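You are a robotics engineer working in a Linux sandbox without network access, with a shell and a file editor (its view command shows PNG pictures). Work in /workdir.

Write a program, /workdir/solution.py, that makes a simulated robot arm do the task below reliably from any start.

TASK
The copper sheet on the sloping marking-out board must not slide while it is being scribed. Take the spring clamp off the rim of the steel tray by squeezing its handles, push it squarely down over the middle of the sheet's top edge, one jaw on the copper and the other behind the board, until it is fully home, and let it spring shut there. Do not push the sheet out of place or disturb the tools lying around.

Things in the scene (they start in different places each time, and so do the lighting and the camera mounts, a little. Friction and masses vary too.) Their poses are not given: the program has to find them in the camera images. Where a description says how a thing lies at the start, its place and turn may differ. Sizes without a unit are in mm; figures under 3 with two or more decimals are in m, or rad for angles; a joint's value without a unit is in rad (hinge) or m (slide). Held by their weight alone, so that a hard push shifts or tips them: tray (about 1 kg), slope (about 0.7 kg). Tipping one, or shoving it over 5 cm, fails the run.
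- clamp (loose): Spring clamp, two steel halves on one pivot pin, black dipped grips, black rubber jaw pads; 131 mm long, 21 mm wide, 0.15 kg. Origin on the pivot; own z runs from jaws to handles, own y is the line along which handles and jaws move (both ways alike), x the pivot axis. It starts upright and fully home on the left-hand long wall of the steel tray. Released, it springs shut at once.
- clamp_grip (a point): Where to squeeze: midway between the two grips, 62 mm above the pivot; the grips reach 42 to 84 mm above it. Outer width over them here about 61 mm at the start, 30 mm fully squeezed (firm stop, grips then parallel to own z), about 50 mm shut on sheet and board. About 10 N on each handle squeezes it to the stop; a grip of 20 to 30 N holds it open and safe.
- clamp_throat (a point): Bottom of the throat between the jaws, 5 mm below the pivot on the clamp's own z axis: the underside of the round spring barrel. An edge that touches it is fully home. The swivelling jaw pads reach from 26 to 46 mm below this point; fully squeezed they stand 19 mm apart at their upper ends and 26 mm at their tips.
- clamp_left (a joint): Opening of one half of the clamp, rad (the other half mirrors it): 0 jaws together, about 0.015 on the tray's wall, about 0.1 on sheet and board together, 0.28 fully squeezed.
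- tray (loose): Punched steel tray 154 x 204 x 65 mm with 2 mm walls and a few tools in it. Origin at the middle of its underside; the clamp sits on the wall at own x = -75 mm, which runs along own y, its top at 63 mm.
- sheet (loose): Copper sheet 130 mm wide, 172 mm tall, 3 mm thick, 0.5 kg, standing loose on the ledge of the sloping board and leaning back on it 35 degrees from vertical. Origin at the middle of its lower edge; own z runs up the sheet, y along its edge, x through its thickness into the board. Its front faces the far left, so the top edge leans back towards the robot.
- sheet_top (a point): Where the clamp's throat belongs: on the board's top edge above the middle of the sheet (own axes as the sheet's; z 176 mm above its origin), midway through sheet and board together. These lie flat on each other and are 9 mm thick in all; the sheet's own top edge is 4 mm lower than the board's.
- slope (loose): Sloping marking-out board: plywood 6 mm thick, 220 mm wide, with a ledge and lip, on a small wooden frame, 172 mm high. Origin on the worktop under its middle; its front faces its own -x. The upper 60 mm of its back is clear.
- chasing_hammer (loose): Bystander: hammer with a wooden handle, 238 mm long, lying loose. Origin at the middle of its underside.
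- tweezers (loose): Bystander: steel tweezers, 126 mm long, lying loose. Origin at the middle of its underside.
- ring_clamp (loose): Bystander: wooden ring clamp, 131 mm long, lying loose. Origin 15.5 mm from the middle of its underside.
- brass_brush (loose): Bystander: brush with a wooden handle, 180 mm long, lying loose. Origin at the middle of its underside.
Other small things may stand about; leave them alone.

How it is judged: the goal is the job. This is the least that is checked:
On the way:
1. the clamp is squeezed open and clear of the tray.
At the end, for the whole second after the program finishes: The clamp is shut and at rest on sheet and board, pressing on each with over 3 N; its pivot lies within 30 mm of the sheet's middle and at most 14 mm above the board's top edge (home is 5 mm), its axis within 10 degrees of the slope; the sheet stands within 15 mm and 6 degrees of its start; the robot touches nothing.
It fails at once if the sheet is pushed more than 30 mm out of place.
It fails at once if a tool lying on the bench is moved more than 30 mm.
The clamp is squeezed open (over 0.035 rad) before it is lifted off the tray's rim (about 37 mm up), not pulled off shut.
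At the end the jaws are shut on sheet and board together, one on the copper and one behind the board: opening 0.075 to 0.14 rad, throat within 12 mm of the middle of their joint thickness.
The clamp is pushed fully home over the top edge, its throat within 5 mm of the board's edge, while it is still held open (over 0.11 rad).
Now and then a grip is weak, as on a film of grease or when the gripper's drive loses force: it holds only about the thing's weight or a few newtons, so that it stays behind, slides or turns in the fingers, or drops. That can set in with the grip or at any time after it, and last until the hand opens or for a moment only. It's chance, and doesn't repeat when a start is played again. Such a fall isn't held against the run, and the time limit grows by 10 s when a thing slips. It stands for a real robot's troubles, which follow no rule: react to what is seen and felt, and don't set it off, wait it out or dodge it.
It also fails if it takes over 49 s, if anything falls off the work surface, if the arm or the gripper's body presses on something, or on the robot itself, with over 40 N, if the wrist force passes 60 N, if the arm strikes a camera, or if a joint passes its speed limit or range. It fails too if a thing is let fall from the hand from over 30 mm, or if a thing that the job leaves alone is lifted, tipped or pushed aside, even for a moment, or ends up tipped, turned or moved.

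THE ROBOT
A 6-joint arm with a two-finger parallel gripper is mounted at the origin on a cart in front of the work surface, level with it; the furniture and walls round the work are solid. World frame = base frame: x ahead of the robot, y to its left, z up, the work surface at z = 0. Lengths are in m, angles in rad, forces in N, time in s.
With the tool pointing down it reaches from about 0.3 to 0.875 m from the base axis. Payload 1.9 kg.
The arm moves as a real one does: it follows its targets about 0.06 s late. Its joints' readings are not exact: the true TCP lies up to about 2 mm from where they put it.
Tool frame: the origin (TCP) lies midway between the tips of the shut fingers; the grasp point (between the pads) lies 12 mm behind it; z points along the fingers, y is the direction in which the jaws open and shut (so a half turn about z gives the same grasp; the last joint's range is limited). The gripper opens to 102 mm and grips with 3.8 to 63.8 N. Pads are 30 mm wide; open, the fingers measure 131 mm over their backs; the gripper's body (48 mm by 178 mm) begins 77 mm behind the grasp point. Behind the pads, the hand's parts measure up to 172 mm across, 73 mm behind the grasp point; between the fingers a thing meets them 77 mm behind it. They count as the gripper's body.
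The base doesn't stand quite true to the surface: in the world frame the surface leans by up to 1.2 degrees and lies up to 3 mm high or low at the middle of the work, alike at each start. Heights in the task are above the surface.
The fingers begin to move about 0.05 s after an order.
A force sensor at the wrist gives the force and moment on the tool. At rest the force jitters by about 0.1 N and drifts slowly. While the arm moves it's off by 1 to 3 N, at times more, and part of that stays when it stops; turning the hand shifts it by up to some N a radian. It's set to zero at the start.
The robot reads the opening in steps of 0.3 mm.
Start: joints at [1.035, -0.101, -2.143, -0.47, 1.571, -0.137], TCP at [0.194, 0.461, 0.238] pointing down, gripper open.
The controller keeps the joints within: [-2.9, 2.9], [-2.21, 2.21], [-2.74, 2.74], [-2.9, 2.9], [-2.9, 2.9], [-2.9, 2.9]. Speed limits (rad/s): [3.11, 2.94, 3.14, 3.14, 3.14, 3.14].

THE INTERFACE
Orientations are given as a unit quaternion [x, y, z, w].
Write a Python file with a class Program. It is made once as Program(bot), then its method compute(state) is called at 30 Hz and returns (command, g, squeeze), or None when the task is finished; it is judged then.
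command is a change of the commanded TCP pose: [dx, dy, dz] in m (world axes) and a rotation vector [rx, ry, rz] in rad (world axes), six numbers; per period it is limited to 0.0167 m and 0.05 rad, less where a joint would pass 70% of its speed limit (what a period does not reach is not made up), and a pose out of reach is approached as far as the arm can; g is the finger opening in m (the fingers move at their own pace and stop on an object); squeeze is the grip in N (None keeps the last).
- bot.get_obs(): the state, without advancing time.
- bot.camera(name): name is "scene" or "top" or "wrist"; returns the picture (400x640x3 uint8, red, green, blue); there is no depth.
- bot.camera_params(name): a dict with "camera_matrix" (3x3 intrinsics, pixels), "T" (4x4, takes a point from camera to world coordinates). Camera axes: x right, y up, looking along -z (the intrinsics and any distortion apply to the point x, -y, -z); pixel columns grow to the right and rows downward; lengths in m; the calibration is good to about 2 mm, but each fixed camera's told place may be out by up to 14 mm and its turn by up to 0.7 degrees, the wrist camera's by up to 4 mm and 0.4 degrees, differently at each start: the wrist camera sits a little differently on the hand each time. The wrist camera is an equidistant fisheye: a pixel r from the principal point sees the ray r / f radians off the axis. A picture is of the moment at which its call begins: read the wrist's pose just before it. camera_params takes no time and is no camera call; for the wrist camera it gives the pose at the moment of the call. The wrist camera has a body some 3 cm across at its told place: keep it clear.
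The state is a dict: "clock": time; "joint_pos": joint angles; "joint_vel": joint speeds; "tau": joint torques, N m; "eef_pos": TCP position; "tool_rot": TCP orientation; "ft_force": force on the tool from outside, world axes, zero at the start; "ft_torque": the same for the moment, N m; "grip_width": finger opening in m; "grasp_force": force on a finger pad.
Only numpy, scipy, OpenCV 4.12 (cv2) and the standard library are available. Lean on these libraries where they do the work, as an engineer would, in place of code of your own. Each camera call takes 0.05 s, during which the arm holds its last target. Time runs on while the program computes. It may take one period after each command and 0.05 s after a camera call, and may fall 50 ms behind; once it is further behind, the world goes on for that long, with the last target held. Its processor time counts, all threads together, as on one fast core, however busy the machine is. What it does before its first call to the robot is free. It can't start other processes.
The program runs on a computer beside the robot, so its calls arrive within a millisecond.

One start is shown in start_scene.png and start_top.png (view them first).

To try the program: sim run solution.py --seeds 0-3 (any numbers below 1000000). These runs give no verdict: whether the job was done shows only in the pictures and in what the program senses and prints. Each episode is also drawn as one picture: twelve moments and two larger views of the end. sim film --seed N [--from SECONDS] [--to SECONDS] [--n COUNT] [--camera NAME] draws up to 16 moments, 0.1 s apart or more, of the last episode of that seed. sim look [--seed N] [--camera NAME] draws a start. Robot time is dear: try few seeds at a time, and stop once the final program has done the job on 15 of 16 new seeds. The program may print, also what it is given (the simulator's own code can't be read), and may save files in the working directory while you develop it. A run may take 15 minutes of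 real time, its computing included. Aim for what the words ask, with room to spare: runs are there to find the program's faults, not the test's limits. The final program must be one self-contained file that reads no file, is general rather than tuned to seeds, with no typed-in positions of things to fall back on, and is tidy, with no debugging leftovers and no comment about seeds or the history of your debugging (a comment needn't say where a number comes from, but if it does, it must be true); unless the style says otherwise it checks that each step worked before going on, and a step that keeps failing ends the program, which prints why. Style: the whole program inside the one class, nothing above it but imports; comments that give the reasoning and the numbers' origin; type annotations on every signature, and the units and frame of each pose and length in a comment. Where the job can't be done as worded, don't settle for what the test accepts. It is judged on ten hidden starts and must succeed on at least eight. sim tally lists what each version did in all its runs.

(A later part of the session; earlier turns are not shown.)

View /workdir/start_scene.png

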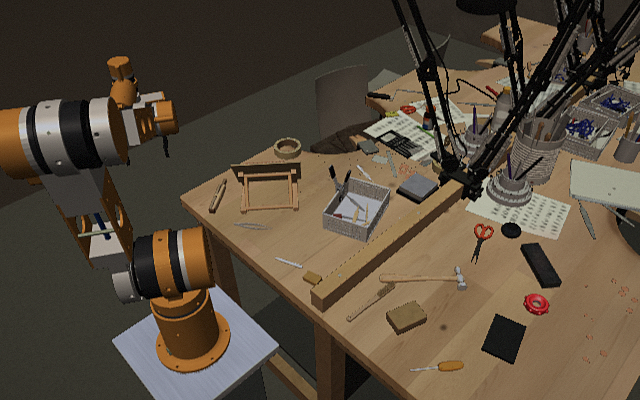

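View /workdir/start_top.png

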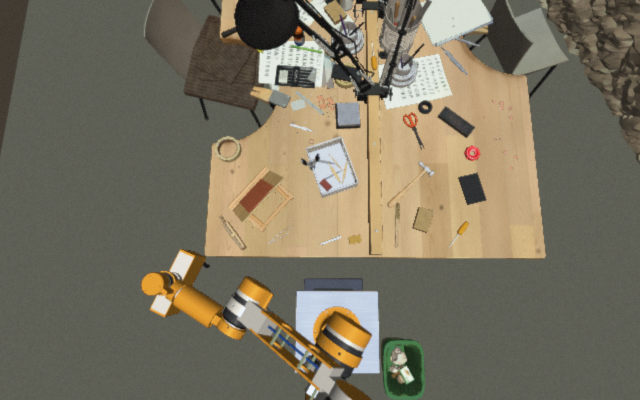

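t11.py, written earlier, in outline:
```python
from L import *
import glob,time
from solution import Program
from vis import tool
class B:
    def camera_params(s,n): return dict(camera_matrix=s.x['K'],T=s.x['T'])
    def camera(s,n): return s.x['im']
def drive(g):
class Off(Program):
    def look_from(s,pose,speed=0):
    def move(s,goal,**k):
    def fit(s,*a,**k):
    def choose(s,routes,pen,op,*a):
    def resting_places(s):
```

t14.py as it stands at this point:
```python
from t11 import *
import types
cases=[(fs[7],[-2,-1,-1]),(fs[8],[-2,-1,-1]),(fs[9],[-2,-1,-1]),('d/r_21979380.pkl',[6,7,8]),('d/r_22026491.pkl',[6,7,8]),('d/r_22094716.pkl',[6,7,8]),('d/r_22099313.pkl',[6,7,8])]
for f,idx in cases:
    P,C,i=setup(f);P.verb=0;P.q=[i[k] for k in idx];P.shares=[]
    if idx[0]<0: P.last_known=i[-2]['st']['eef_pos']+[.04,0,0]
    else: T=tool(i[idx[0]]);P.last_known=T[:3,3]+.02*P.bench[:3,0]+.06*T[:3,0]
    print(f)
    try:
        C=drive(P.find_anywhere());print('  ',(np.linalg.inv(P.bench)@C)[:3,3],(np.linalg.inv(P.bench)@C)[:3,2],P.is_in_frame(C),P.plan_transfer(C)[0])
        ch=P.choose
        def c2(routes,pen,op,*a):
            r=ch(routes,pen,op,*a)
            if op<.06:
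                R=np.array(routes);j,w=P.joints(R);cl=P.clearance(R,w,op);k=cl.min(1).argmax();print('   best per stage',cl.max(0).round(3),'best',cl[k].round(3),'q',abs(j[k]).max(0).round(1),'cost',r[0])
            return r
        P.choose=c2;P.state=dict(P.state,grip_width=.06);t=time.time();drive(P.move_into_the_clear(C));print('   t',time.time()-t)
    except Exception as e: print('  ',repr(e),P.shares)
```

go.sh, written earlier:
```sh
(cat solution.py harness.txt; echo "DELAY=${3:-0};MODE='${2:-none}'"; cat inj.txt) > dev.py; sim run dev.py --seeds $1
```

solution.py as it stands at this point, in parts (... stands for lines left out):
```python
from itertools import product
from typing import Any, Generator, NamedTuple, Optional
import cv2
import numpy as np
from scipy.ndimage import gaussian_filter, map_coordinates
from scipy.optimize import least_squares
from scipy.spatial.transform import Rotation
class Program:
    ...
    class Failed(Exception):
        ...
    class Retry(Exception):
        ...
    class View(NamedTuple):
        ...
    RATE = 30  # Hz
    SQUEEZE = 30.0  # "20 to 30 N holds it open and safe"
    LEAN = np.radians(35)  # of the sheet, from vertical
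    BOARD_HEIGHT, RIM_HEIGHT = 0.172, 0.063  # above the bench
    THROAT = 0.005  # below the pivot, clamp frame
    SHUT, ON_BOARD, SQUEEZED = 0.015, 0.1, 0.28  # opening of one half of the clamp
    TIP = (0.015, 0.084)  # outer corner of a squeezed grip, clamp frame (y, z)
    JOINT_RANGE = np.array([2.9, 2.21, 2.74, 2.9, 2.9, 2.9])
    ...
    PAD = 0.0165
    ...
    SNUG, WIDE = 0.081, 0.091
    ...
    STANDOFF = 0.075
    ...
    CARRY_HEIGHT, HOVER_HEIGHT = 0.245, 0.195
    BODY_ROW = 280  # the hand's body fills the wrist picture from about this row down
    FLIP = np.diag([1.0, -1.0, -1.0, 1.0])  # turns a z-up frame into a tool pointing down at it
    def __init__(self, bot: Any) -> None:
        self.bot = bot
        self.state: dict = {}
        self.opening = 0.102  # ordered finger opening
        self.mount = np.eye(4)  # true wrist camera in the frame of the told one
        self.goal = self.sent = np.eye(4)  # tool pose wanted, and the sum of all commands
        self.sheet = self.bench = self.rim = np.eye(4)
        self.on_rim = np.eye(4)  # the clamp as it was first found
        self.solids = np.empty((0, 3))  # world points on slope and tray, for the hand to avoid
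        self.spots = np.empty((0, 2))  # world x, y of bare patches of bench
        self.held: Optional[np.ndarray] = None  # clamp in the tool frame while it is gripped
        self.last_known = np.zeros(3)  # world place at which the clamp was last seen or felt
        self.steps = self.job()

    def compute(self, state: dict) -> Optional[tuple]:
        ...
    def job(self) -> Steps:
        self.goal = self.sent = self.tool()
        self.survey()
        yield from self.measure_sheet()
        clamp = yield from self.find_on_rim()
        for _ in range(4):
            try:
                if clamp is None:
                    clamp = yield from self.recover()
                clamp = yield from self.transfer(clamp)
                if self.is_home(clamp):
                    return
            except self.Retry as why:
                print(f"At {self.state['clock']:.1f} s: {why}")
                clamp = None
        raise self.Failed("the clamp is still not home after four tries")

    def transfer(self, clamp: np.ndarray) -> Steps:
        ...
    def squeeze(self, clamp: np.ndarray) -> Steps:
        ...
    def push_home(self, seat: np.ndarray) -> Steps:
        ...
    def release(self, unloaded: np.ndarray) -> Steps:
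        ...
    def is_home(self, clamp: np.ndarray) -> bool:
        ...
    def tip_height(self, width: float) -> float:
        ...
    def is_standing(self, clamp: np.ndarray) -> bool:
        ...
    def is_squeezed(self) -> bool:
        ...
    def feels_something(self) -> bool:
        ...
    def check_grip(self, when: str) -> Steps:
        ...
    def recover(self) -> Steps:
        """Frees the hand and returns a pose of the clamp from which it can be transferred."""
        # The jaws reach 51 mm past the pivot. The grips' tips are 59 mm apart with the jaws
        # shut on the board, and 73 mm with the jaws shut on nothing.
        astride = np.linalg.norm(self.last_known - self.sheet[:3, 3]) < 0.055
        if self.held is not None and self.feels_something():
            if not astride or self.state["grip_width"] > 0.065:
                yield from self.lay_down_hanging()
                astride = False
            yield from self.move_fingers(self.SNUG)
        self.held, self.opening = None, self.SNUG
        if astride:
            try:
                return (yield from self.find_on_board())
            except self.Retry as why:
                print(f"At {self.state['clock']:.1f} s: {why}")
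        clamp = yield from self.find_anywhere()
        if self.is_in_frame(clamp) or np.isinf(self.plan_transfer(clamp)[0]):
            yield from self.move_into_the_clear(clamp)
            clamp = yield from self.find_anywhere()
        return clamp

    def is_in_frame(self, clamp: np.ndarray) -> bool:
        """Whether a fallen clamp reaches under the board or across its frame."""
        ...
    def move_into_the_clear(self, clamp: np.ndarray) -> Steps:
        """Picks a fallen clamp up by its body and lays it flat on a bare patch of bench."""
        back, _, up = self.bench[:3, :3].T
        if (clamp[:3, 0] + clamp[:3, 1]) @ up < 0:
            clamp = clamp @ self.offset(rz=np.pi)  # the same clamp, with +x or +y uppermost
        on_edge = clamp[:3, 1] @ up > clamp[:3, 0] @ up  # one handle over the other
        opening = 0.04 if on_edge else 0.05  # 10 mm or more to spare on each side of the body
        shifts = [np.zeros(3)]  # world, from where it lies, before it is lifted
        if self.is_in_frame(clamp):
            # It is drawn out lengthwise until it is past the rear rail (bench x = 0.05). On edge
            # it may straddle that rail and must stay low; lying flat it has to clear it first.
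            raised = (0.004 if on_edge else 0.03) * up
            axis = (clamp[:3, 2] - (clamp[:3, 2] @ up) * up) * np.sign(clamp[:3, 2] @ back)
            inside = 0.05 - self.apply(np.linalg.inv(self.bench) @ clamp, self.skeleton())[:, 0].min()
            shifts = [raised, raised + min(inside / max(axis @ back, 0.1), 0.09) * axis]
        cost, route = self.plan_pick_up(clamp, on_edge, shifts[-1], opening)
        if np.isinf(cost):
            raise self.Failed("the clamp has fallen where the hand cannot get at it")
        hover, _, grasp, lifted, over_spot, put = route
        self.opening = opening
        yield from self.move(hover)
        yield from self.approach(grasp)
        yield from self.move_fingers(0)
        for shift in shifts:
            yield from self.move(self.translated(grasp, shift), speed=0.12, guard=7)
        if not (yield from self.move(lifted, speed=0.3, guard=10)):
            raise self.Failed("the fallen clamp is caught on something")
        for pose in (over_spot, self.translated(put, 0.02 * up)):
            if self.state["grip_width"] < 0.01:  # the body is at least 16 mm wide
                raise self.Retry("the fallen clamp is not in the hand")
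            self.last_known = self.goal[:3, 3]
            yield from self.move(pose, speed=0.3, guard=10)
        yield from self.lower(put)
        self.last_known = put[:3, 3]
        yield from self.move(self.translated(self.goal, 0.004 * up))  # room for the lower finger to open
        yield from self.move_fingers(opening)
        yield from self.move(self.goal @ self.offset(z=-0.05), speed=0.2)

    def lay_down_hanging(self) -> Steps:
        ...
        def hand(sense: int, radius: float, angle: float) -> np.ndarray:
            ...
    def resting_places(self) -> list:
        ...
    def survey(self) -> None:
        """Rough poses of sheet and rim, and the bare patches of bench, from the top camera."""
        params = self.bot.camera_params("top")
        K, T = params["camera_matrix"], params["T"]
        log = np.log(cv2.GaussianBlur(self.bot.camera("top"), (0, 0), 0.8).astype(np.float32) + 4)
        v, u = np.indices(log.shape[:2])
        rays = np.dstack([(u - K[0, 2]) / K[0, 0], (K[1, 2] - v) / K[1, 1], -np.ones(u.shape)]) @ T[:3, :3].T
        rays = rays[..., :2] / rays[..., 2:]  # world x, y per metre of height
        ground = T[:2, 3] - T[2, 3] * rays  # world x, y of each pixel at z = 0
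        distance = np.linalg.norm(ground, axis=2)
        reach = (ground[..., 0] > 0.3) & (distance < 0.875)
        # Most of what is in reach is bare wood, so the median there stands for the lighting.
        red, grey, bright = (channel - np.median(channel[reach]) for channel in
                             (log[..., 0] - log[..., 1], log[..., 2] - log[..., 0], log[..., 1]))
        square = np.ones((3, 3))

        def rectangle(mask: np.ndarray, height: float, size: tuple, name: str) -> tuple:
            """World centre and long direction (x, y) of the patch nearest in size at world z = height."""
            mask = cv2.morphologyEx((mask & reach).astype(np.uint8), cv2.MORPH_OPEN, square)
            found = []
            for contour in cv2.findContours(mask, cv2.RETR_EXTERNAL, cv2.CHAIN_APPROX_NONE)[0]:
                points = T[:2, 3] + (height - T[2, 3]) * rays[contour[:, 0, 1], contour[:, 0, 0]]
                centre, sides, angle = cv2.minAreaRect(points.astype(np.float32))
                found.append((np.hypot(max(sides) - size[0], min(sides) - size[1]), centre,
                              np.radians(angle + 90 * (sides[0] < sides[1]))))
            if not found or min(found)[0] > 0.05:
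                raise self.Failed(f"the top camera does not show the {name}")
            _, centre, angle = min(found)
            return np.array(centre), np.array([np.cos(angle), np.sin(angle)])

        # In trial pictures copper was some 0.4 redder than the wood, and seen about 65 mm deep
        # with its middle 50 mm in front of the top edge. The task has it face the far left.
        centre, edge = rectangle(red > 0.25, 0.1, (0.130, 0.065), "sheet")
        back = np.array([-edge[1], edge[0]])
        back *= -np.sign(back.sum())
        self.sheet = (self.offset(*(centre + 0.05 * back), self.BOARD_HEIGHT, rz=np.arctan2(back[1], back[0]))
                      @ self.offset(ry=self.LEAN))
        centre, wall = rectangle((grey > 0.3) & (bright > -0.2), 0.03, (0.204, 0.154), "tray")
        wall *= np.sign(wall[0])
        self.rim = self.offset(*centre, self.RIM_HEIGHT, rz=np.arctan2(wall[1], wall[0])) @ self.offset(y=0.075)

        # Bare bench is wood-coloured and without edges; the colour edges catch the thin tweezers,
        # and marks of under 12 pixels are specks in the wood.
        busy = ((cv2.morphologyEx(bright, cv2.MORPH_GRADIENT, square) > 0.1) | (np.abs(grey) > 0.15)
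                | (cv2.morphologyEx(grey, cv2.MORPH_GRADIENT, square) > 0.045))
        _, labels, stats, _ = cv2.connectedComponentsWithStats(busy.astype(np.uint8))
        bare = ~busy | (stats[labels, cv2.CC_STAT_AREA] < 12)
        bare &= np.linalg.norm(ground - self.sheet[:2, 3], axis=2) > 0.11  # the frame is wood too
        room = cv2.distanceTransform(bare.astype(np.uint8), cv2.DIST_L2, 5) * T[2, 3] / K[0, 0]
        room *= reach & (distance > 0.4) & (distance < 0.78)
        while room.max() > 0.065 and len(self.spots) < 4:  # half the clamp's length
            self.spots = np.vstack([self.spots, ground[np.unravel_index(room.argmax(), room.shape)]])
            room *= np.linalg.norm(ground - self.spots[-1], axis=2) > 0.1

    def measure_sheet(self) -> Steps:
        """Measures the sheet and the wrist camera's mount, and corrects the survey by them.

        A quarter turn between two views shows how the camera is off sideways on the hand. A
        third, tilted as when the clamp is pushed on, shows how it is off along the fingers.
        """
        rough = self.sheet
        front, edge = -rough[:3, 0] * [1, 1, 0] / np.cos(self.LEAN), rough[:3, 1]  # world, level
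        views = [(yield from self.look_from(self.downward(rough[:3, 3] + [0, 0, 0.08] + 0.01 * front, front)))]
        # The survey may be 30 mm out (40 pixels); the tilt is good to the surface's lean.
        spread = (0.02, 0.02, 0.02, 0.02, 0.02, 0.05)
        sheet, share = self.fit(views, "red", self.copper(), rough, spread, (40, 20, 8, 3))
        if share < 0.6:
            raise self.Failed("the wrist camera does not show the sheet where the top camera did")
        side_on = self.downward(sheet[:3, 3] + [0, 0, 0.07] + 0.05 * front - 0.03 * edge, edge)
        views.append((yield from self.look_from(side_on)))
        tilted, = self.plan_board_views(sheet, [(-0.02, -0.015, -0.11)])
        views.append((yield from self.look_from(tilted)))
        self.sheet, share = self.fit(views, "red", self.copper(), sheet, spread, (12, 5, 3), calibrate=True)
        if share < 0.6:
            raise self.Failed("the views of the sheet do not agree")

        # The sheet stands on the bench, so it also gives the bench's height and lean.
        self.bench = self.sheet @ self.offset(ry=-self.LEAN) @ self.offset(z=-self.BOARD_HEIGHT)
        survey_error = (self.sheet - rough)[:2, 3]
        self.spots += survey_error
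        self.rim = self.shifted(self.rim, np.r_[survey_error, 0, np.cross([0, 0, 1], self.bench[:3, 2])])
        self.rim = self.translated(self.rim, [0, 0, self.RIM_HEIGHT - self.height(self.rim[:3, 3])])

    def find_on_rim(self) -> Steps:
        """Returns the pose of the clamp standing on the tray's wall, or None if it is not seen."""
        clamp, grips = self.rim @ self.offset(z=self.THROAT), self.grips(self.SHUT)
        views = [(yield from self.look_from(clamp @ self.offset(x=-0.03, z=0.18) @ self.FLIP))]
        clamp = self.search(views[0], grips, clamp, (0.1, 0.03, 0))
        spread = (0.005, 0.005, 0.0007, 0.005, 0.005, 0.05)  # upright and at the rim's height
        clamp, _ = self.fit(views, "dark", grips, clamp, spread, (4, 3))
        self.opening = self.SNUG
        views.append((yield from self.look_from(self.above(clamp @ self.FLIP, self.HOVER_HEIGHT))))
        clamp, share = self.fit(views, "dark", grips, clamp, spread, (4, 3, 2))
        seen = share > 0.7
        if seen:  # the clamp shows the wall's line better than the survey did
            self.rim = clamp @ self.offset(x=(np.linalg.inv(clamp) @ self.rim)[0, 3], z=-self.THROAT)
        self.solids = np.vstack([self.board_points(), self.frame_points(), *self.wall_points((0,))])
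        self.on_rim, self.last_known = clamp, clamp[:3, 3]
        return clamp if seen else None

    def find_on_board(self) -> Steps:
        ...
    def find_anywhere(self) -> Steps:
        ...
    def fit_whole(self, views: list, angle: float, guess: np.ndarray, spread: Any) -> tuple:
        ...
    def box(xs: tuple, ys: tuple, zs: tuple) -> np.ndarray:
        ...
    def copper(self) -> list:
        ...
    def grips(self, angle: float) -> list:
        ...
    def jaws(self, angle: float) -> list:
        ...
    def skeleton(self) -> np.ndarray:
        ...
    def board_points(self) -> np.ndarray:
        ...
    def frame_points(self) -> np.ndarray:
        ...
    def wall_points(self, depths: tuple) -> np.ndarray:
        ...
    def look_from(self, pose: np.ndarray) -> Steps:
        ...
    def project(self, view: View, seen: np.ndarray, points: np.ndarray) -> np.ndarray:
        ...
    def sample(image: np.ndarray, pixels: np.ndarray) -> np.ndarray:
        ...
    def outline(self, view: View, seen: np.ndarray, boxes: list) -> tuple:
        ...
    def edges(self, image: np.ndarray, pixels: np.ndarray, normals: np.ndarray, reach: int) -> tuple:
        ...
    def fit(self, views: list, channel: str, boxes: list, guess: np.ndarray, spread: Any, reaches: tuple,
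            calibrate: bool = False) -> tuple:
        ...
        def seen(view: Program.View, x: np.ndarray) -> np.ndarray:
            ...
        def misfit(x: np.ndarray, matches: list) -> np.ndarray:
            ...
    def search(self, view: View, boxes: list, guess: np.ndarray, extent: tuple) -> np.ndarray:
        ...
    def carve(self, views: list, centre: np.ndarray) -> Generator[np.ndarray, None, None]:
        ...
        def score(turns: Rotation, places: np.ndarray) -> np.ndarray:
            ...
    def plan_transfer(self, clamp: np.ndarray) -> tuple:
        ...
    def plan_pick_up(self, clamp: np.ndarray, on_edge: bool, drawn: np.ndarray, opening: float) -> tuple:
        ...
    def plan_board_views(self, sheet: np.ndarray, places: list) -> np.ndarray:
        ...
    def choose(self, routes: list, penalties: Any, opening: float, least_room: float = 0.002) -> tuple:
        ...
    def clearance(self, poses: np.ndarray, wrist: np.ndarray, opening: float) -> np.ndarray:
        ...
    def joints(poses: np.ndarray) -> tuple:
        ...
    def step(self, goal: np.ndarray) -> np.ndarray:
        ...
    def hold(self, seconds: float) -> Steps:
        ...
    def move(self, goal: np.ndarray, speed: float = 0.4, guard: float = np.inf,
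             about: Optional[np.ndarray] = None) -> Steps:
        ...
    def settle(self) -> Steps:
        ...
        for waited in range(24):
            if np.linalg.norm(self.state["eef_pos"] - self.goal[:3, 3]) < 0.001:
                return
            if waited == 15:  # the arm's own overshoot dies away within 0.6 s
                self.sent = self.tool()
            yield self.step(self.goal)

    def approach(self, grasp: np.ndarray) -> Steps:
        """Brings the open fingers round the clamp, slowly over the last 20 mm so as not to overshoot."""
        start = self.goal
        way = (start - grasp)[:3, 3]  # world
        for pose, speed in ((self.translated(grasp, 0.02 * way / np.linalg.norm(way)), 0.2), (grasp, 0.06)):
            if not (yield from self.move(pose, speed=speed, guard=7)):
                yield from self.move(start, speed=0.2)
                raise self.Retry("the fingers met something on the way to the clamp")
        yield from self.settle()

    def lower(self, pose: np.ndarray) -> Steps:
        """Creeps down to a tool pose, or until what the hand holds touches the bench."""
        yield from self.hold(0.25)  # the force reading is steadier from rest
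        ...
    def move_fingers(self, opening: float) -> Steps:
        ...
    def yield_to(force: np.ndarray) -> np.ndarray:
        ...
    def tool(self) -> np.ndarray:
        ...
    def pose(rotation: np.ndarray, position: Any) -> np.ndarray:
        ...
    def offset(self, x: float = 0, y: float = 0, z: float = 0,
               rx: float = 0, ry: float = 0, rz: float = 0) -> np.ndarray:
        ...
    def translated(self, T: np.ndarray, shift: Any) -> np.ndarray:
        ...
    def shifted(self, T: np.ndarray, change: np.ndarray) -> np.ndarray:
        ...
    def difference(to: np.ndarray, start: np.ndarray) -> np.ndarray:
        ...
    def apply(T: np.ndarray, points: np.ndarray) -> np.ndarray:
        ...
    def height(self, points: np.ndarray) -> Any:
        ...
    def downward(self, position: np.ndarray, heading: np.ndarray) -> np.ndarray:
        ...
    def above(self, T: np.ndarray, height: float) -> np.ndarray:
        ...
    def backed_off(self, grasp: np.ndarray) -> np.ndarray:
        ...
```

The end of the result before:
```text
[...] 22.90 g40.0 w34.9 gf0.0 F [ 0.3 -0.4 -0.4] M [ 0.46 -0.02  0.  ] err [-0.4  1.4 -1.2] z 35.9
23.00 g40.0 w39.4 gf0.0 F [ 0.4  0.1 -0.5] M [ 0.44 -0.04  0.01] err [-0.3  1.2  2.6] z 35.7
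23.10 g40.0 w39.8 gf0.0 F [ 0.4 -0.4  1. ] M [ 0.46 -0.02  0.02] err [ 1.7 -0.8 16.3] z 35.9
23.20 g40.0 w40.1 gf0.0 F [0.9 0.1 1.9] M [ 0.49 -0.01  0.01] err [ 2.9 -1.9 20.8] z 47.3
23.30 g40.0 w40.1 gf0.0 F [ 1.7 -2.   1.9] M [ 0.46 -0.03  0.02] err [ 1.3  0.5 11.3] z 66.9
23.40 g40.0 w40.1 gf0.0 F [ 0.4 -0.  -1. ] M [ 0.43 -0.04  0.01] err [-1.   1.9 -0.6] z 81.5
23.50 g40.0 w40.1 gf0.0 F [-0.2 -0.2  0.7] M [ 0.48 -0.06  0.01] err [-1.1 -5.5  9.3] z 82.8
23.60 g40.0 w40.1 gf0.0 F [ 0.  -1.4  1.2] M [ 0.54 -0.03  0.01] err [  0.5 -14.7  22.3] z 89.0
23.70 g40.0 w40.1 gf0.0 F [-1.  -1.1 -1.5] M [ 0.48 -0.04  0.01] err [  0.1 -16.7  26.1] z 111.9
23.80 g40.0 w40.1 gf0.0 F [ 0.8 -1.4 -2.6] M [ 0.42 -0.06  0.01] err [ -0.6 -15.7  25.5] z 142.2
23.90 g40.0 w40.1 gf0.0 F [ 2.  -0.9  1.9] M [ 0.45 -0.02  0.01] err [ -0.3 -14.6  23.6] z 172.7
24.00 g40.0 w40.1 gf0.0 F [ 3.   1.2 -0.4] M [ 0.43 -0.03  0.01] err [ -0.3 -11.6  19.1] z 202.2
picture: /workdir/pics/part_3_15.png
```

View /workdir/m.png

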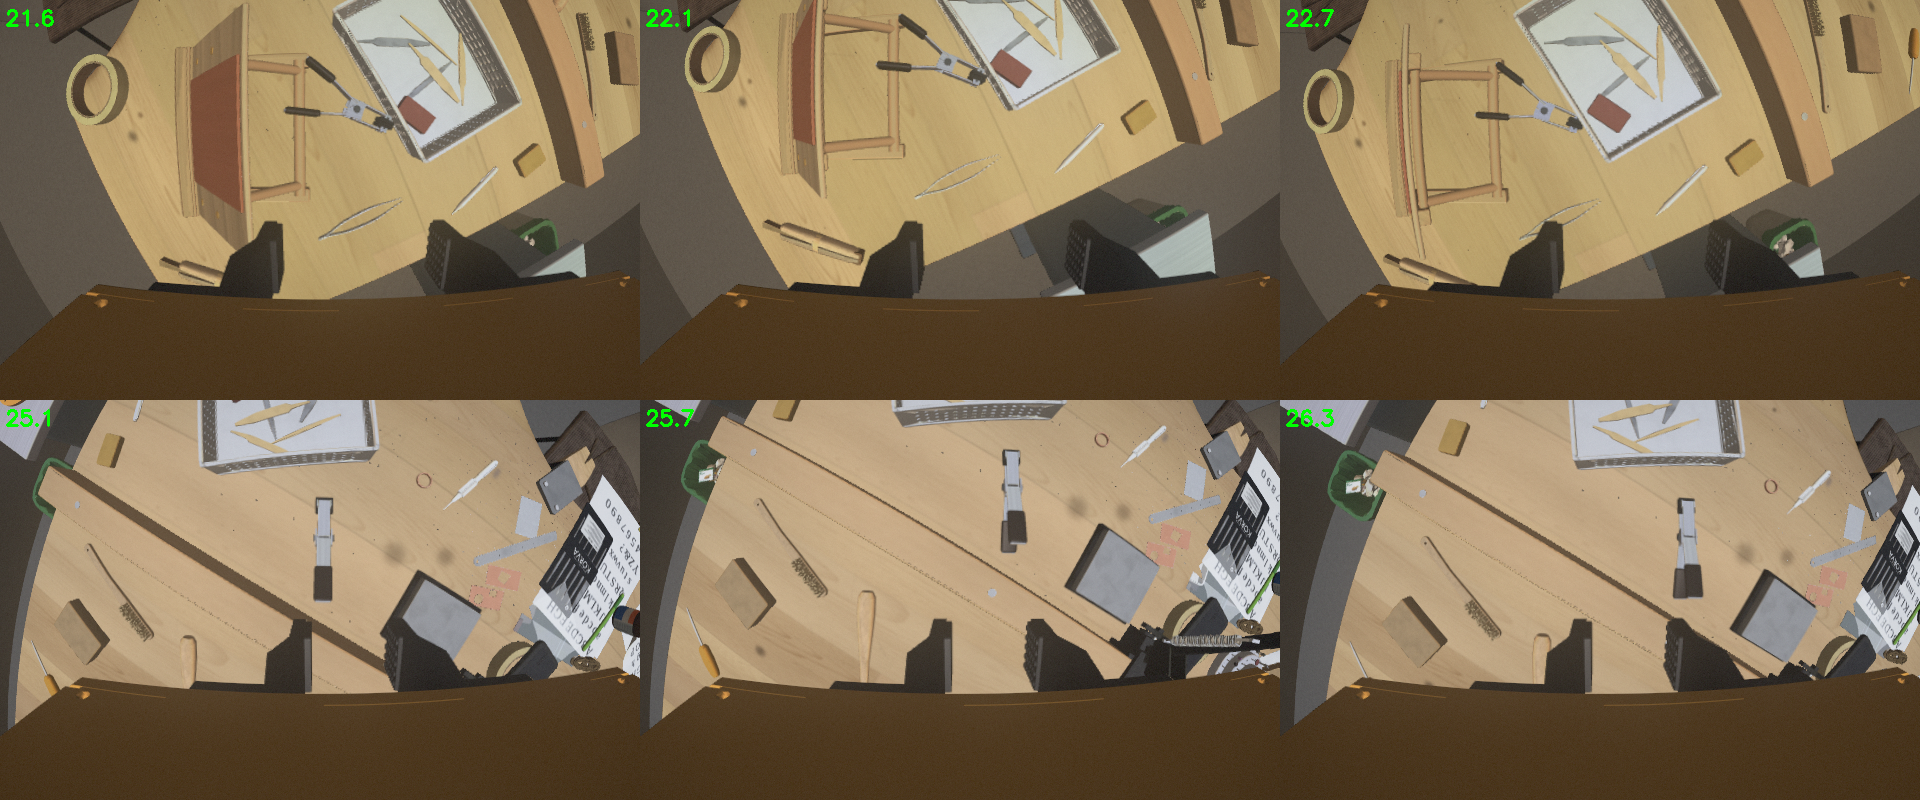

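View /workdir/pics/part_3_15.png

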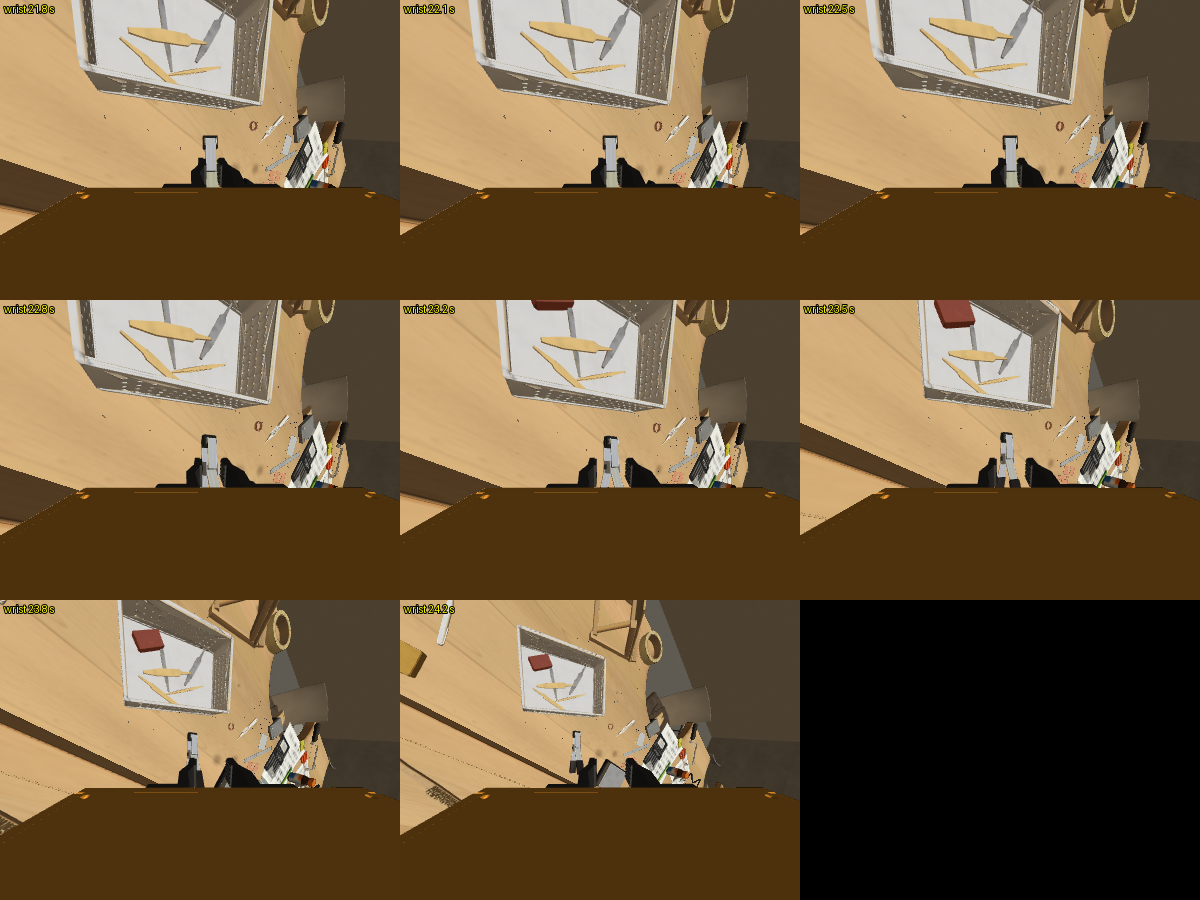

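```bash
cd /workdir; python3 - <<'E'
s=open('solution.py').read()
def rep(a,b,n=1):
    global s
    assert s.count(a)==n,(a,s.count(a))
    s=s.replace(a,b)
def between(a,b,new):
    global s
    i=s.index(a);j=s.index(b,i);s=s[:i]+new+s[j:]
between("            # It is drawn out lengthwise","        cost, route = self.plan_pick_up","""            # It is drawn out lengthwise. On edge it may straddle the rear rail, so it stays low until
            # past that (bench x = 0.05); lying flat it is raised and only has to pass the board's edge.
            rise, past = (0.004, 0.05) if on_edge else (0.03, 0.01)
            axis = (clamp[:3, 2] - (clamp[:3, 2] @ up) * up) * np.sign(clamp[:3, 2] @ back)
            inside = past - self.apply(np.linalg.inv(self.bench) @ clamp, self.skeleton())[:, 0].min()
            shifts = [rise * up, rise * up + np.clip(inside / max(axis @ back, 0.1), 0, 0.09) * axis]
""")
between("        yield from self.move(self.translated(self.goal, 0.004 * up))  # room","        yield from self.move(self.goal @ self.offset(z=-0.05)","""        if on_edge:  # the hand draws aside the way it leans, or the lower finger would prop the clamp up
            self.opening = opening
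            aside = put[:3, 1] * -np.sign(put[:3, 1] @ up)
            yield from self.move(self.translated(self.goal, 0.04 * (aside - (aside @ up) * up) + 0.004 * up), speed=0.15)
        else:
            yield from self.move_fingers(opening)
""")
rep("""        clamp = yield from self.find_anywhere()
        if self.is_in_frame(clamp) or np.isinf(self.plan_transfer(clamp)[0]):
            yield from self.move_into_the_clear(clamp)
            clamp = yield from self.find_anywhere()
        return clamp
""","""        clamp = yield from self.find_anywhere()
        if self.is_in_frame(clamp) or np.isinf(self.plan_transfer(clamp)[0]):
            yield from self.move_into_the_clear(clamp)
            raise self.Retry("the clamp was moved into the clear")
        return clamp
""")
rep("for _ in range(4):\n            try:","for _ in range(5):\n            try:")
rep("after four tries","after five tries")
open('solution.py','w').write(s)
E
bash go.sh 15 drop 0.55; bash go.sh 16 drop 2.1
```

```text
seed 15: ran (43.15 s, 2.42 s of it while the program computed)
  peaks (forces smoothed over 0.04 s; joint_speed as a share of its limit): {'wrist_N': 41.84, 'joint_speed': 0.51}
  printed:
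    /workdir/d/r_22155594.pkl
      3.6 choose 8 cost 0.22 pen 0
      7.8 choose 28 cost 0.62 pen 0
    At 11.6 s: the clamp slipped out while it was lifted
      11.6 choose 2 cost 0.30 pen 0
      14.7 fit dark [0.5223 0.1642 0.0878] [ 0.02 -0.05  1.  ] 0.13
      14.7 fit dark [0.5425 0.0474 0.0247] [ 0.61 -0.76  0.24] 0.35
      14.7 fit dark [0.5801 0.1212 0.0181] [-0.17 -0.96  0.24] 0.4
      14.7 fit dark [0.5514 0.1153 0.0274] [-0.02  0.99  0.1 ] 0.61
      14.7 choose 16 cost inf pen 0.8
      rest 4 [ 0.687  -0.0301  0.013 ] [-0.2271 -0.9737  0.0148]
      14.7 choose 240 cost 0.98 pen 0.125
    At 23.1 s: the clamp was moved into the clear
      23.9 choose 2 cost 0.35 pen 0
      26.1 fit dark [0.512  0.1527 0.0681] [-0.01 -0.02  1.  ] 0.0
      26.1 fit dark [ 0.663 -0.038  0.012] [-0.99  0.03  0.1 ] 0.92
      26.1 fit dark [ 0.8279 -0.0847  0.0143] [-0.43  0.9  -0.07] 0.35
      26.1 fit dark [ 0.8267 -0.0845  0.0168] [ 0.44 -0.89 -0.08] 0.35
      26.1 choose 16 cost 2.26 pen 0.8
      26.1 choose 16 cost 2.26 pen 0.8
    At 29.6 s: the fingers met something on the way to the clamp
      29.9 choose 2 cost 0.27 pen 0
      32.1 fit dark [0.5118 0.1533 0.1001] [-0.01 -0.02  1.  ] 0.0
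      32.1 fit dark [ 0.6622 -0.0349  0.0105] [-1.   -0.07  0.05] 0.91
      32.1 fit dark [ 0.8241 -0.0906  0.0241] [-0.41  0.82 -0.4 ] 0.36
      32.1 fit dark [ 0.809  -0.0122  0.0541] [-0.5  -0.09 -0.86] 0.35
      32.1 choose 16 cost 2.51 pen 0.8
      32.1 choose 16 cost 2.51 pen 0.8
    At 35.8 s: the fingers met something on the way to the clamp
      36.2 choose 2 cost 0.31 pen 0
      38.4 fit dark [0.5118 0.1533 0.1021] [-0.01 -0.02  1.  ] 0.0
      38.4 fit dark [ 0.6632 -0.0384  0.0119] [ 0.99 -0.05  0.11] 0.93
      38.4 fit dark [ 0.8239 -0.0909  0.0241] [-0.41  0.82 -0.41] 0.37
      38.4 fit dark [ 0.8065 -0.0076  0.0546] [-0.39 -0.31 -0.87] 0.35
      38.4 choose 16 cost 2.26 pen 0.8
      38.4 choose 16 cost 2.26 pen 0.8
    At 41.9 s: the fingers met something on the way to the clamp
    Stopped at 41.9 s: the clamp is still not home after five tries
seed 15 drawn, picture: /workdir/pics/film_31_15.png
1 run
seed 16: ran (23.99 s, 0.68 s of it while the program computed)
  peaks (forces smoothed over 0.04 s; joint_speed as a share of its limit): {'wrist_N': 3.12, 'joint_speed': 0.56}
  printed:
    /workdir/d/r_22166080.pkl
      3.5 choose 8 cost 0.32 pen 0.1
      6.2 choose 28 cost 1.04 pen 0.2
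    At 11.9 s: the clamp slipped out on the way to the board
      11.9 choose 2 cost 0.40 pen 0
      14.0 fit dark [0.6043 0.1028 0.068 ] [ 0.01 -0.02  1.  ] 0.0
      14.0 fit dark [0.4383 0.3316 0.0548] [-0.22 -0.89 -0.4 ] 0.3
      14.0 fit dark [0.3908 0.2449 0.0297] [ 0.   -0.92  0.4 ] 0.71
      14.0 fit dark [0.3908 0.2449 0.0297] [ 0.   -0.92  0.4 ] 0.71
      rest 4 [0.4351 0.0712 0.0102] [-0.692   0.7217 -0.0173]
      14.0 choose 240 cost 2.40 pen 0.125
    Stopped at 22.7 s: a move would take a joint out of its range
seed 16 drawn, picture: /workdir/pics/film_32_16.png
1 run
```

```bash
cd /workdir; python3 - <<'E'
s=open('solution.py').read()
def rep(a,b,n=1):
    global s
    assert s.count(a)==n,(a,s.count(a))
    s=s.replace(a,b)
def between(a,b,new):
    global s
    i=s.index(a);j=s.index(b,i);s=s[:i]+new+s[j:]
between("        _, labels, stats, _ = cv2.connected","        room *= reach &","""        _, labels, stats, _ = cv2.connectedComponentsWithStats(busy.astype(np.uint8))
        pixel = T[2, 3] / K[0, 0]  # its size on the bench
        by_slope = np.linalg.norm(ground - self.sheet[:2, 3], axis=2)
        bare = (~busy | (stats[labels, cv2.CC_STAT_AREA] < 12)) & (by_slope > 0.11)  # the frame is wood too
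        # Edges longer than any loose thing are fixtures, such as the beam across the bench.
        span = pixel * np.maximum(stats[:, cv2.CC_STAT_WIDTH], stats[:, cv2.CC_STAT_HEIGHT])[labels]
        fixed = busy & (span > 0.35) & (np.abs(grey) < 0.3) & reach
        fixed &= (by_slope > 0.2) & (np.linalg.norm(ground - centre, axis=2) > 0.14)  # not slope or tray
        self.fixtures = 0.016 * np.unique(np.rint(ground[fixed] / 0.016), axis=0)
        room = cv2.distanceTransform(bare.astype(np.uint8), cv2.DIST_L2, 5) * pixel
""")
rep("""        self.spots = np.empty((0, 2))  # world x, y of bare patches of bench
""","""        self.spots = np.empty((0, 2))  # world x, y of bare patches of bench
        self.fixtures = np.empty((0, 2))  # world x, y along the edges of what is fixed to the bench
""")
rep("world points on slope and tray, for","world points for")
rep("        self.spots += survey_error\n","        self.spots += survey_error\n        self.fixtures += survey_error\n")
rep("""        self.solids = np.vstack([self.board_points(), self.frame_points(), *self.wall_points((0,))])
""","""        # The fixtures' height is not measured: they count as being as high as the tray.
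        fixtures = np.c_[self.fixtures, np.full(len(self.fixtures), self.RIM_HEIGHT)]
        self.solids = np.vstack([self.board_points(), self.frame_points(), *self.wall_points((0,)), fixtures])
""")
between("    def approach(","            if not (yield from self.move(pose, speed=speed, guard=7)):",'''    def approach(self, grasp: np.ndarray) -> Steps:
        """Brings the open fingers round the clamp: slowly over the last 20 mm, so as not to
        overshoot, and slowly all the way down among the things on the bench."""
        start = self.goal
        way = (start - grasp)[:3, 3]  # world
        slow = max(0.02, 0.07 - self.height(grasp[:3, 3]))
        for pose, speed in ((self.translated(grasp, slow * way / np.linalg.norm(way)), 0.2), (grasp, 0.06)):
''')
open('solution.py','w').write(s)
E
cat > t16.py <<'E'
from t11 import *
i,s=load('d/r_22166080.pkl')
for x in s[-150::12]: print(round(x['st']['clock'],1),x['st']['joint_pos'].round(2),x['st']['eef_pos'].round(3))
o=[]
for f in ['d/r_22155594.pkl','d/r_22166080.pkl',fs[0],fs[3]]:
    P,C,i=setup(f);print(len(P.fixtures));P.resting_places()
    im=cv2.resize(i[0]['im'][...,::-1],None,fx=2,fy=2);T=i[0]['T'];K=i[0]['K']
    c=P.apply(np.linalg.inv(T),np.c_[P.fixtures,0*P.fixtures[:,0]]);uv=np.c_[K[0,2]-K[0,0]*c[:,0]/c[:,2],K[1,2]+K[0,0]*c[:,1]/c[:,2]]
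    for u in uv: cv2.circle(im,(int(2*u[0]),int(2*u[1])),2,(255,0,0),-1)
    o.append(im[140:560,360:1120])
cv2.imwrite('m.png',np.vstack([np.hstack(o[:2]),np.hstack(o[2:])]))
P,C,i=setup('d/r_22155594.pkl');P.verb=0;P.q=i[9:12];P.last_known=np.array([.68,-.03,0]);C=drive(P.find_anywhere());P.verb=1;P.plan_transfer(C)
E
python3 t16.py; python3 t14.py | grep -v choose
```

View /workdir/m.png

```text
17.7 [ 0.37  0.46 -2.55 -1.57  1.63  2.71] [0.388 0.243 0.044]
18.1 [ 0.38  0.55 -2.53 -1.64  1.63  2.72] [0.391 0.245 0.027]
18.5 [ 0.38  0.55 -2.52 -1.65  1.63  2.72] [0.392 0.246 0.027]
18.9 [ 0.38  0.54 -2.52 -1.64  1.63  2.72] [0.392 0.246 0.028]
19.3 [ 0.37  0.53 -2.56 -1.66  1.64  2.7 ] [0.383 0.239 0.03 ]
19.7 [ 0.32  0.52 -2.67 -1.76  1.64  2.66] [0.354 0.207 0.031]
20.1 [ 0.31  0.37 -2.71 -1.64  1.64  2.65] [0.348 0.202 0.05 ]
20.5 [ 0.32 -0.23 -2.66 -1.02  1.64  2.65] [0.35  0.205 0.154]
20.9 [ 0.32 -0.5  -2.52 -0.6   1.64  2.66] [0.35  0.207 0.238]
21.3 [ 0.31 -0.51 -2.53 -0.61  1.63  2.54] [0.355 0.199 0.241]
21.7 [ 0.21 -0.51 -2.61 -0.8   1.62  2.06] [0.379 0.163 0.243]
22.1 [ 0.03 -0.44 -2.69 -1.08  1.72  1.42] [0.409 0.118 0.243]
22.5 [-0.13 -0.35 -2.72 -1.23  1.87  0.93] [0.432 0.083 0.243]
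177
   rest 4 [0.736  0.2556 0.0085] [-0.2271 -0.9737  0.0148] 0.28
410
   rest 4 [0.7235 0.2466 0.0077] [-0.0212 -0.9996  0.0203] 0.28
415
   rest 4 [0.4198 0.1052 0.0064] [-0.3963  0.918  -0.0156] 0.31
244
   rest 4 [0.4283 0.1011 0.0086] [ 0.1034 -0.9945  0.0184] 0.23
   choose 16 cost inf pen 0.8 room [-0.098 -0.184 -0.27  -0.08   0.094  0.043  0.069] q3 -3.14 q6 [2.5 2.5 2.5 2.5 2.  1.9 2.1]
d/r_21857770.pkl
   [0.0561 0.0287 0.0312] [-0.8675  0.3104  0.3886] True inf
   rest 4 [ 0.5828 -0.4268  0.0223] [-0.8339 -0.5518  0.0096] 0.33
   best per stage [0.099 0.067 0.019 0.122 0.235 0.012] best [0.061 0.043 0.01  0.1   0.233 0.01 ] q [1.2 2.  3.1 1.9 1.6 3. ] cost 1.6294085247664698
   t 1.3305931091308594
d/r_21862060.pkl
   [0.0152 0.0002 0.025 ] [-0.7172 -0.6079 -0.3408] True inf
   rest 4 [ 0.4412 -0.0625  0.0122] [-0.1438  0.9894 -0.0189] 0.26
   best per stage [ 0.086  0.014 -0.015  0.076  0.207  0.015] best [ 0.024  0.014 -0.015  0.076  0.132 -0.006] q [0.6 0.5 2.3 1.1 1.9 1.9] cost inf
   Failed('the clamp has fallen where the hand cannot get at it') [0.13, 0.87, 0.87, 0.68]
d/r_21866355.pkl
   [ 0.095  -0.0026  0.0332] [-0.9214  0.0253  0.3878] True inf
   rest 4 [ 0.6957 -0.2558  0.0172] [-0.8345 -0.5509  0.0056] 0.28
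   best per stage [0.135 0.056 0.035 0.142 0.22  0.012] best [0.095 0.056 0.035 0.099 0.165 0.012] q [1.1 1.  2.3 1.5 1.6 3. ] cost 1.5634663658765526
   t 0.911902666091919
d/r_21979380.pkl
   [-0.1142  0.1593  0.0134] [-0.9458 -0.3236  0.0257] False inf
   rest 4 [0.438  0.0786 0.0098] [-0.6325  0.7743 -0.0185] 0.23
   best per stage [0.089 0.047 0.011 0.095 0.181 0.015] best [0.079 0.035 0.011 0.084 0.147 0.011] q [0.4 0.8 2.5 1.8 1.4 2.6] cost 1.4366254339243412
   t 0.7370398044586182
d/r_22026491.pkl
   [ 0.0613 -0.002   0.0396] [-0.9724  0.0175  0.2325] True inf
   rest 4 [0.7283 0.2196 0.008 ] [-0.4831 -0.8754  0.0149] 0.23
   best per stage [0.106 0.086 0.035 0.151 0.144 0.012] best [0.042 0.032 0.015 0.113 0.121 0.012] q [0.4 0.5 2.1 1.1 1.5 1.7] cost 1.1731950832405407
   t 1.0305476188659668
d/r_22094716.pkl
   [0.0965 0.0025 0.031 ] [-0.9092  0.1061  0.4026] True inf
   rest 3 [ 0.4232 -0.6687  0.0223] [-0.9428 -0.3334  0.0012] 0.15
   best per stage [0.092 0.042 0.003 0.128 0.231 0.012] best [0.064 0.028 0.003 0.098 0.153 0.009] q [1.2 1.9 3.1 0.9 1.9 2. ] cost 2.150905552367884
   t 0.7201278209686279
d/r_22099313.pkl
   [0.1105 0.2308 0.0291] [-0.1022  0.9927  0.0635] False inf
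   rest 4 [ 0.5771 -0.4377  0.0191] [ 0.227   0.9738 -0.0146] 0.19
   best per stage [0.113 0.055 0.031 0.112 0.229 0.012] best [0.113 0.054 0.03  0.091 0.104 0.012] q [0.6 1.  2.1 0.9 1.7 2. ] cost 1.2525278203428936
   t 0.6838173866271973
```

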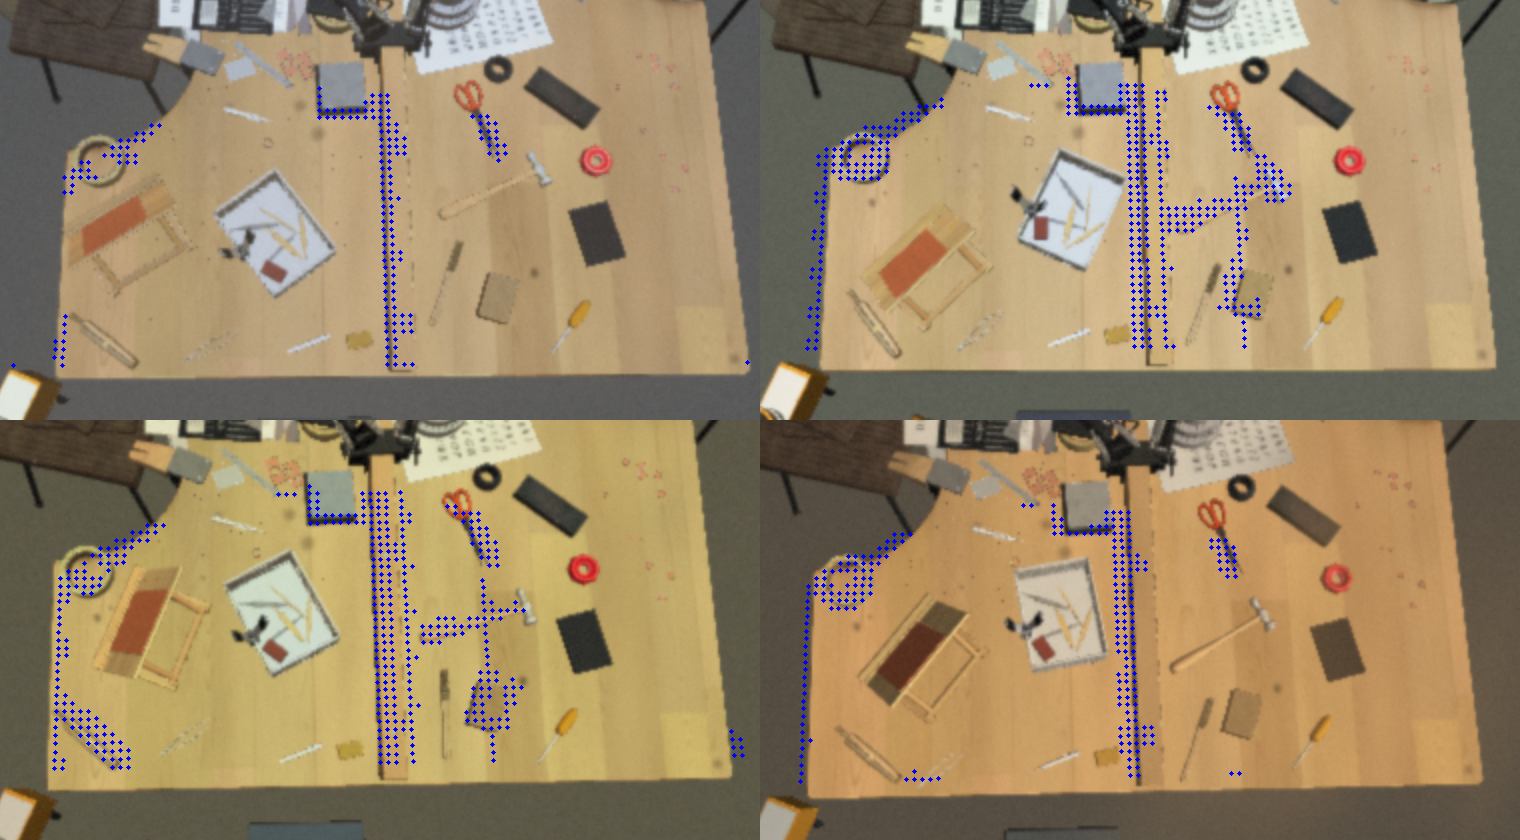

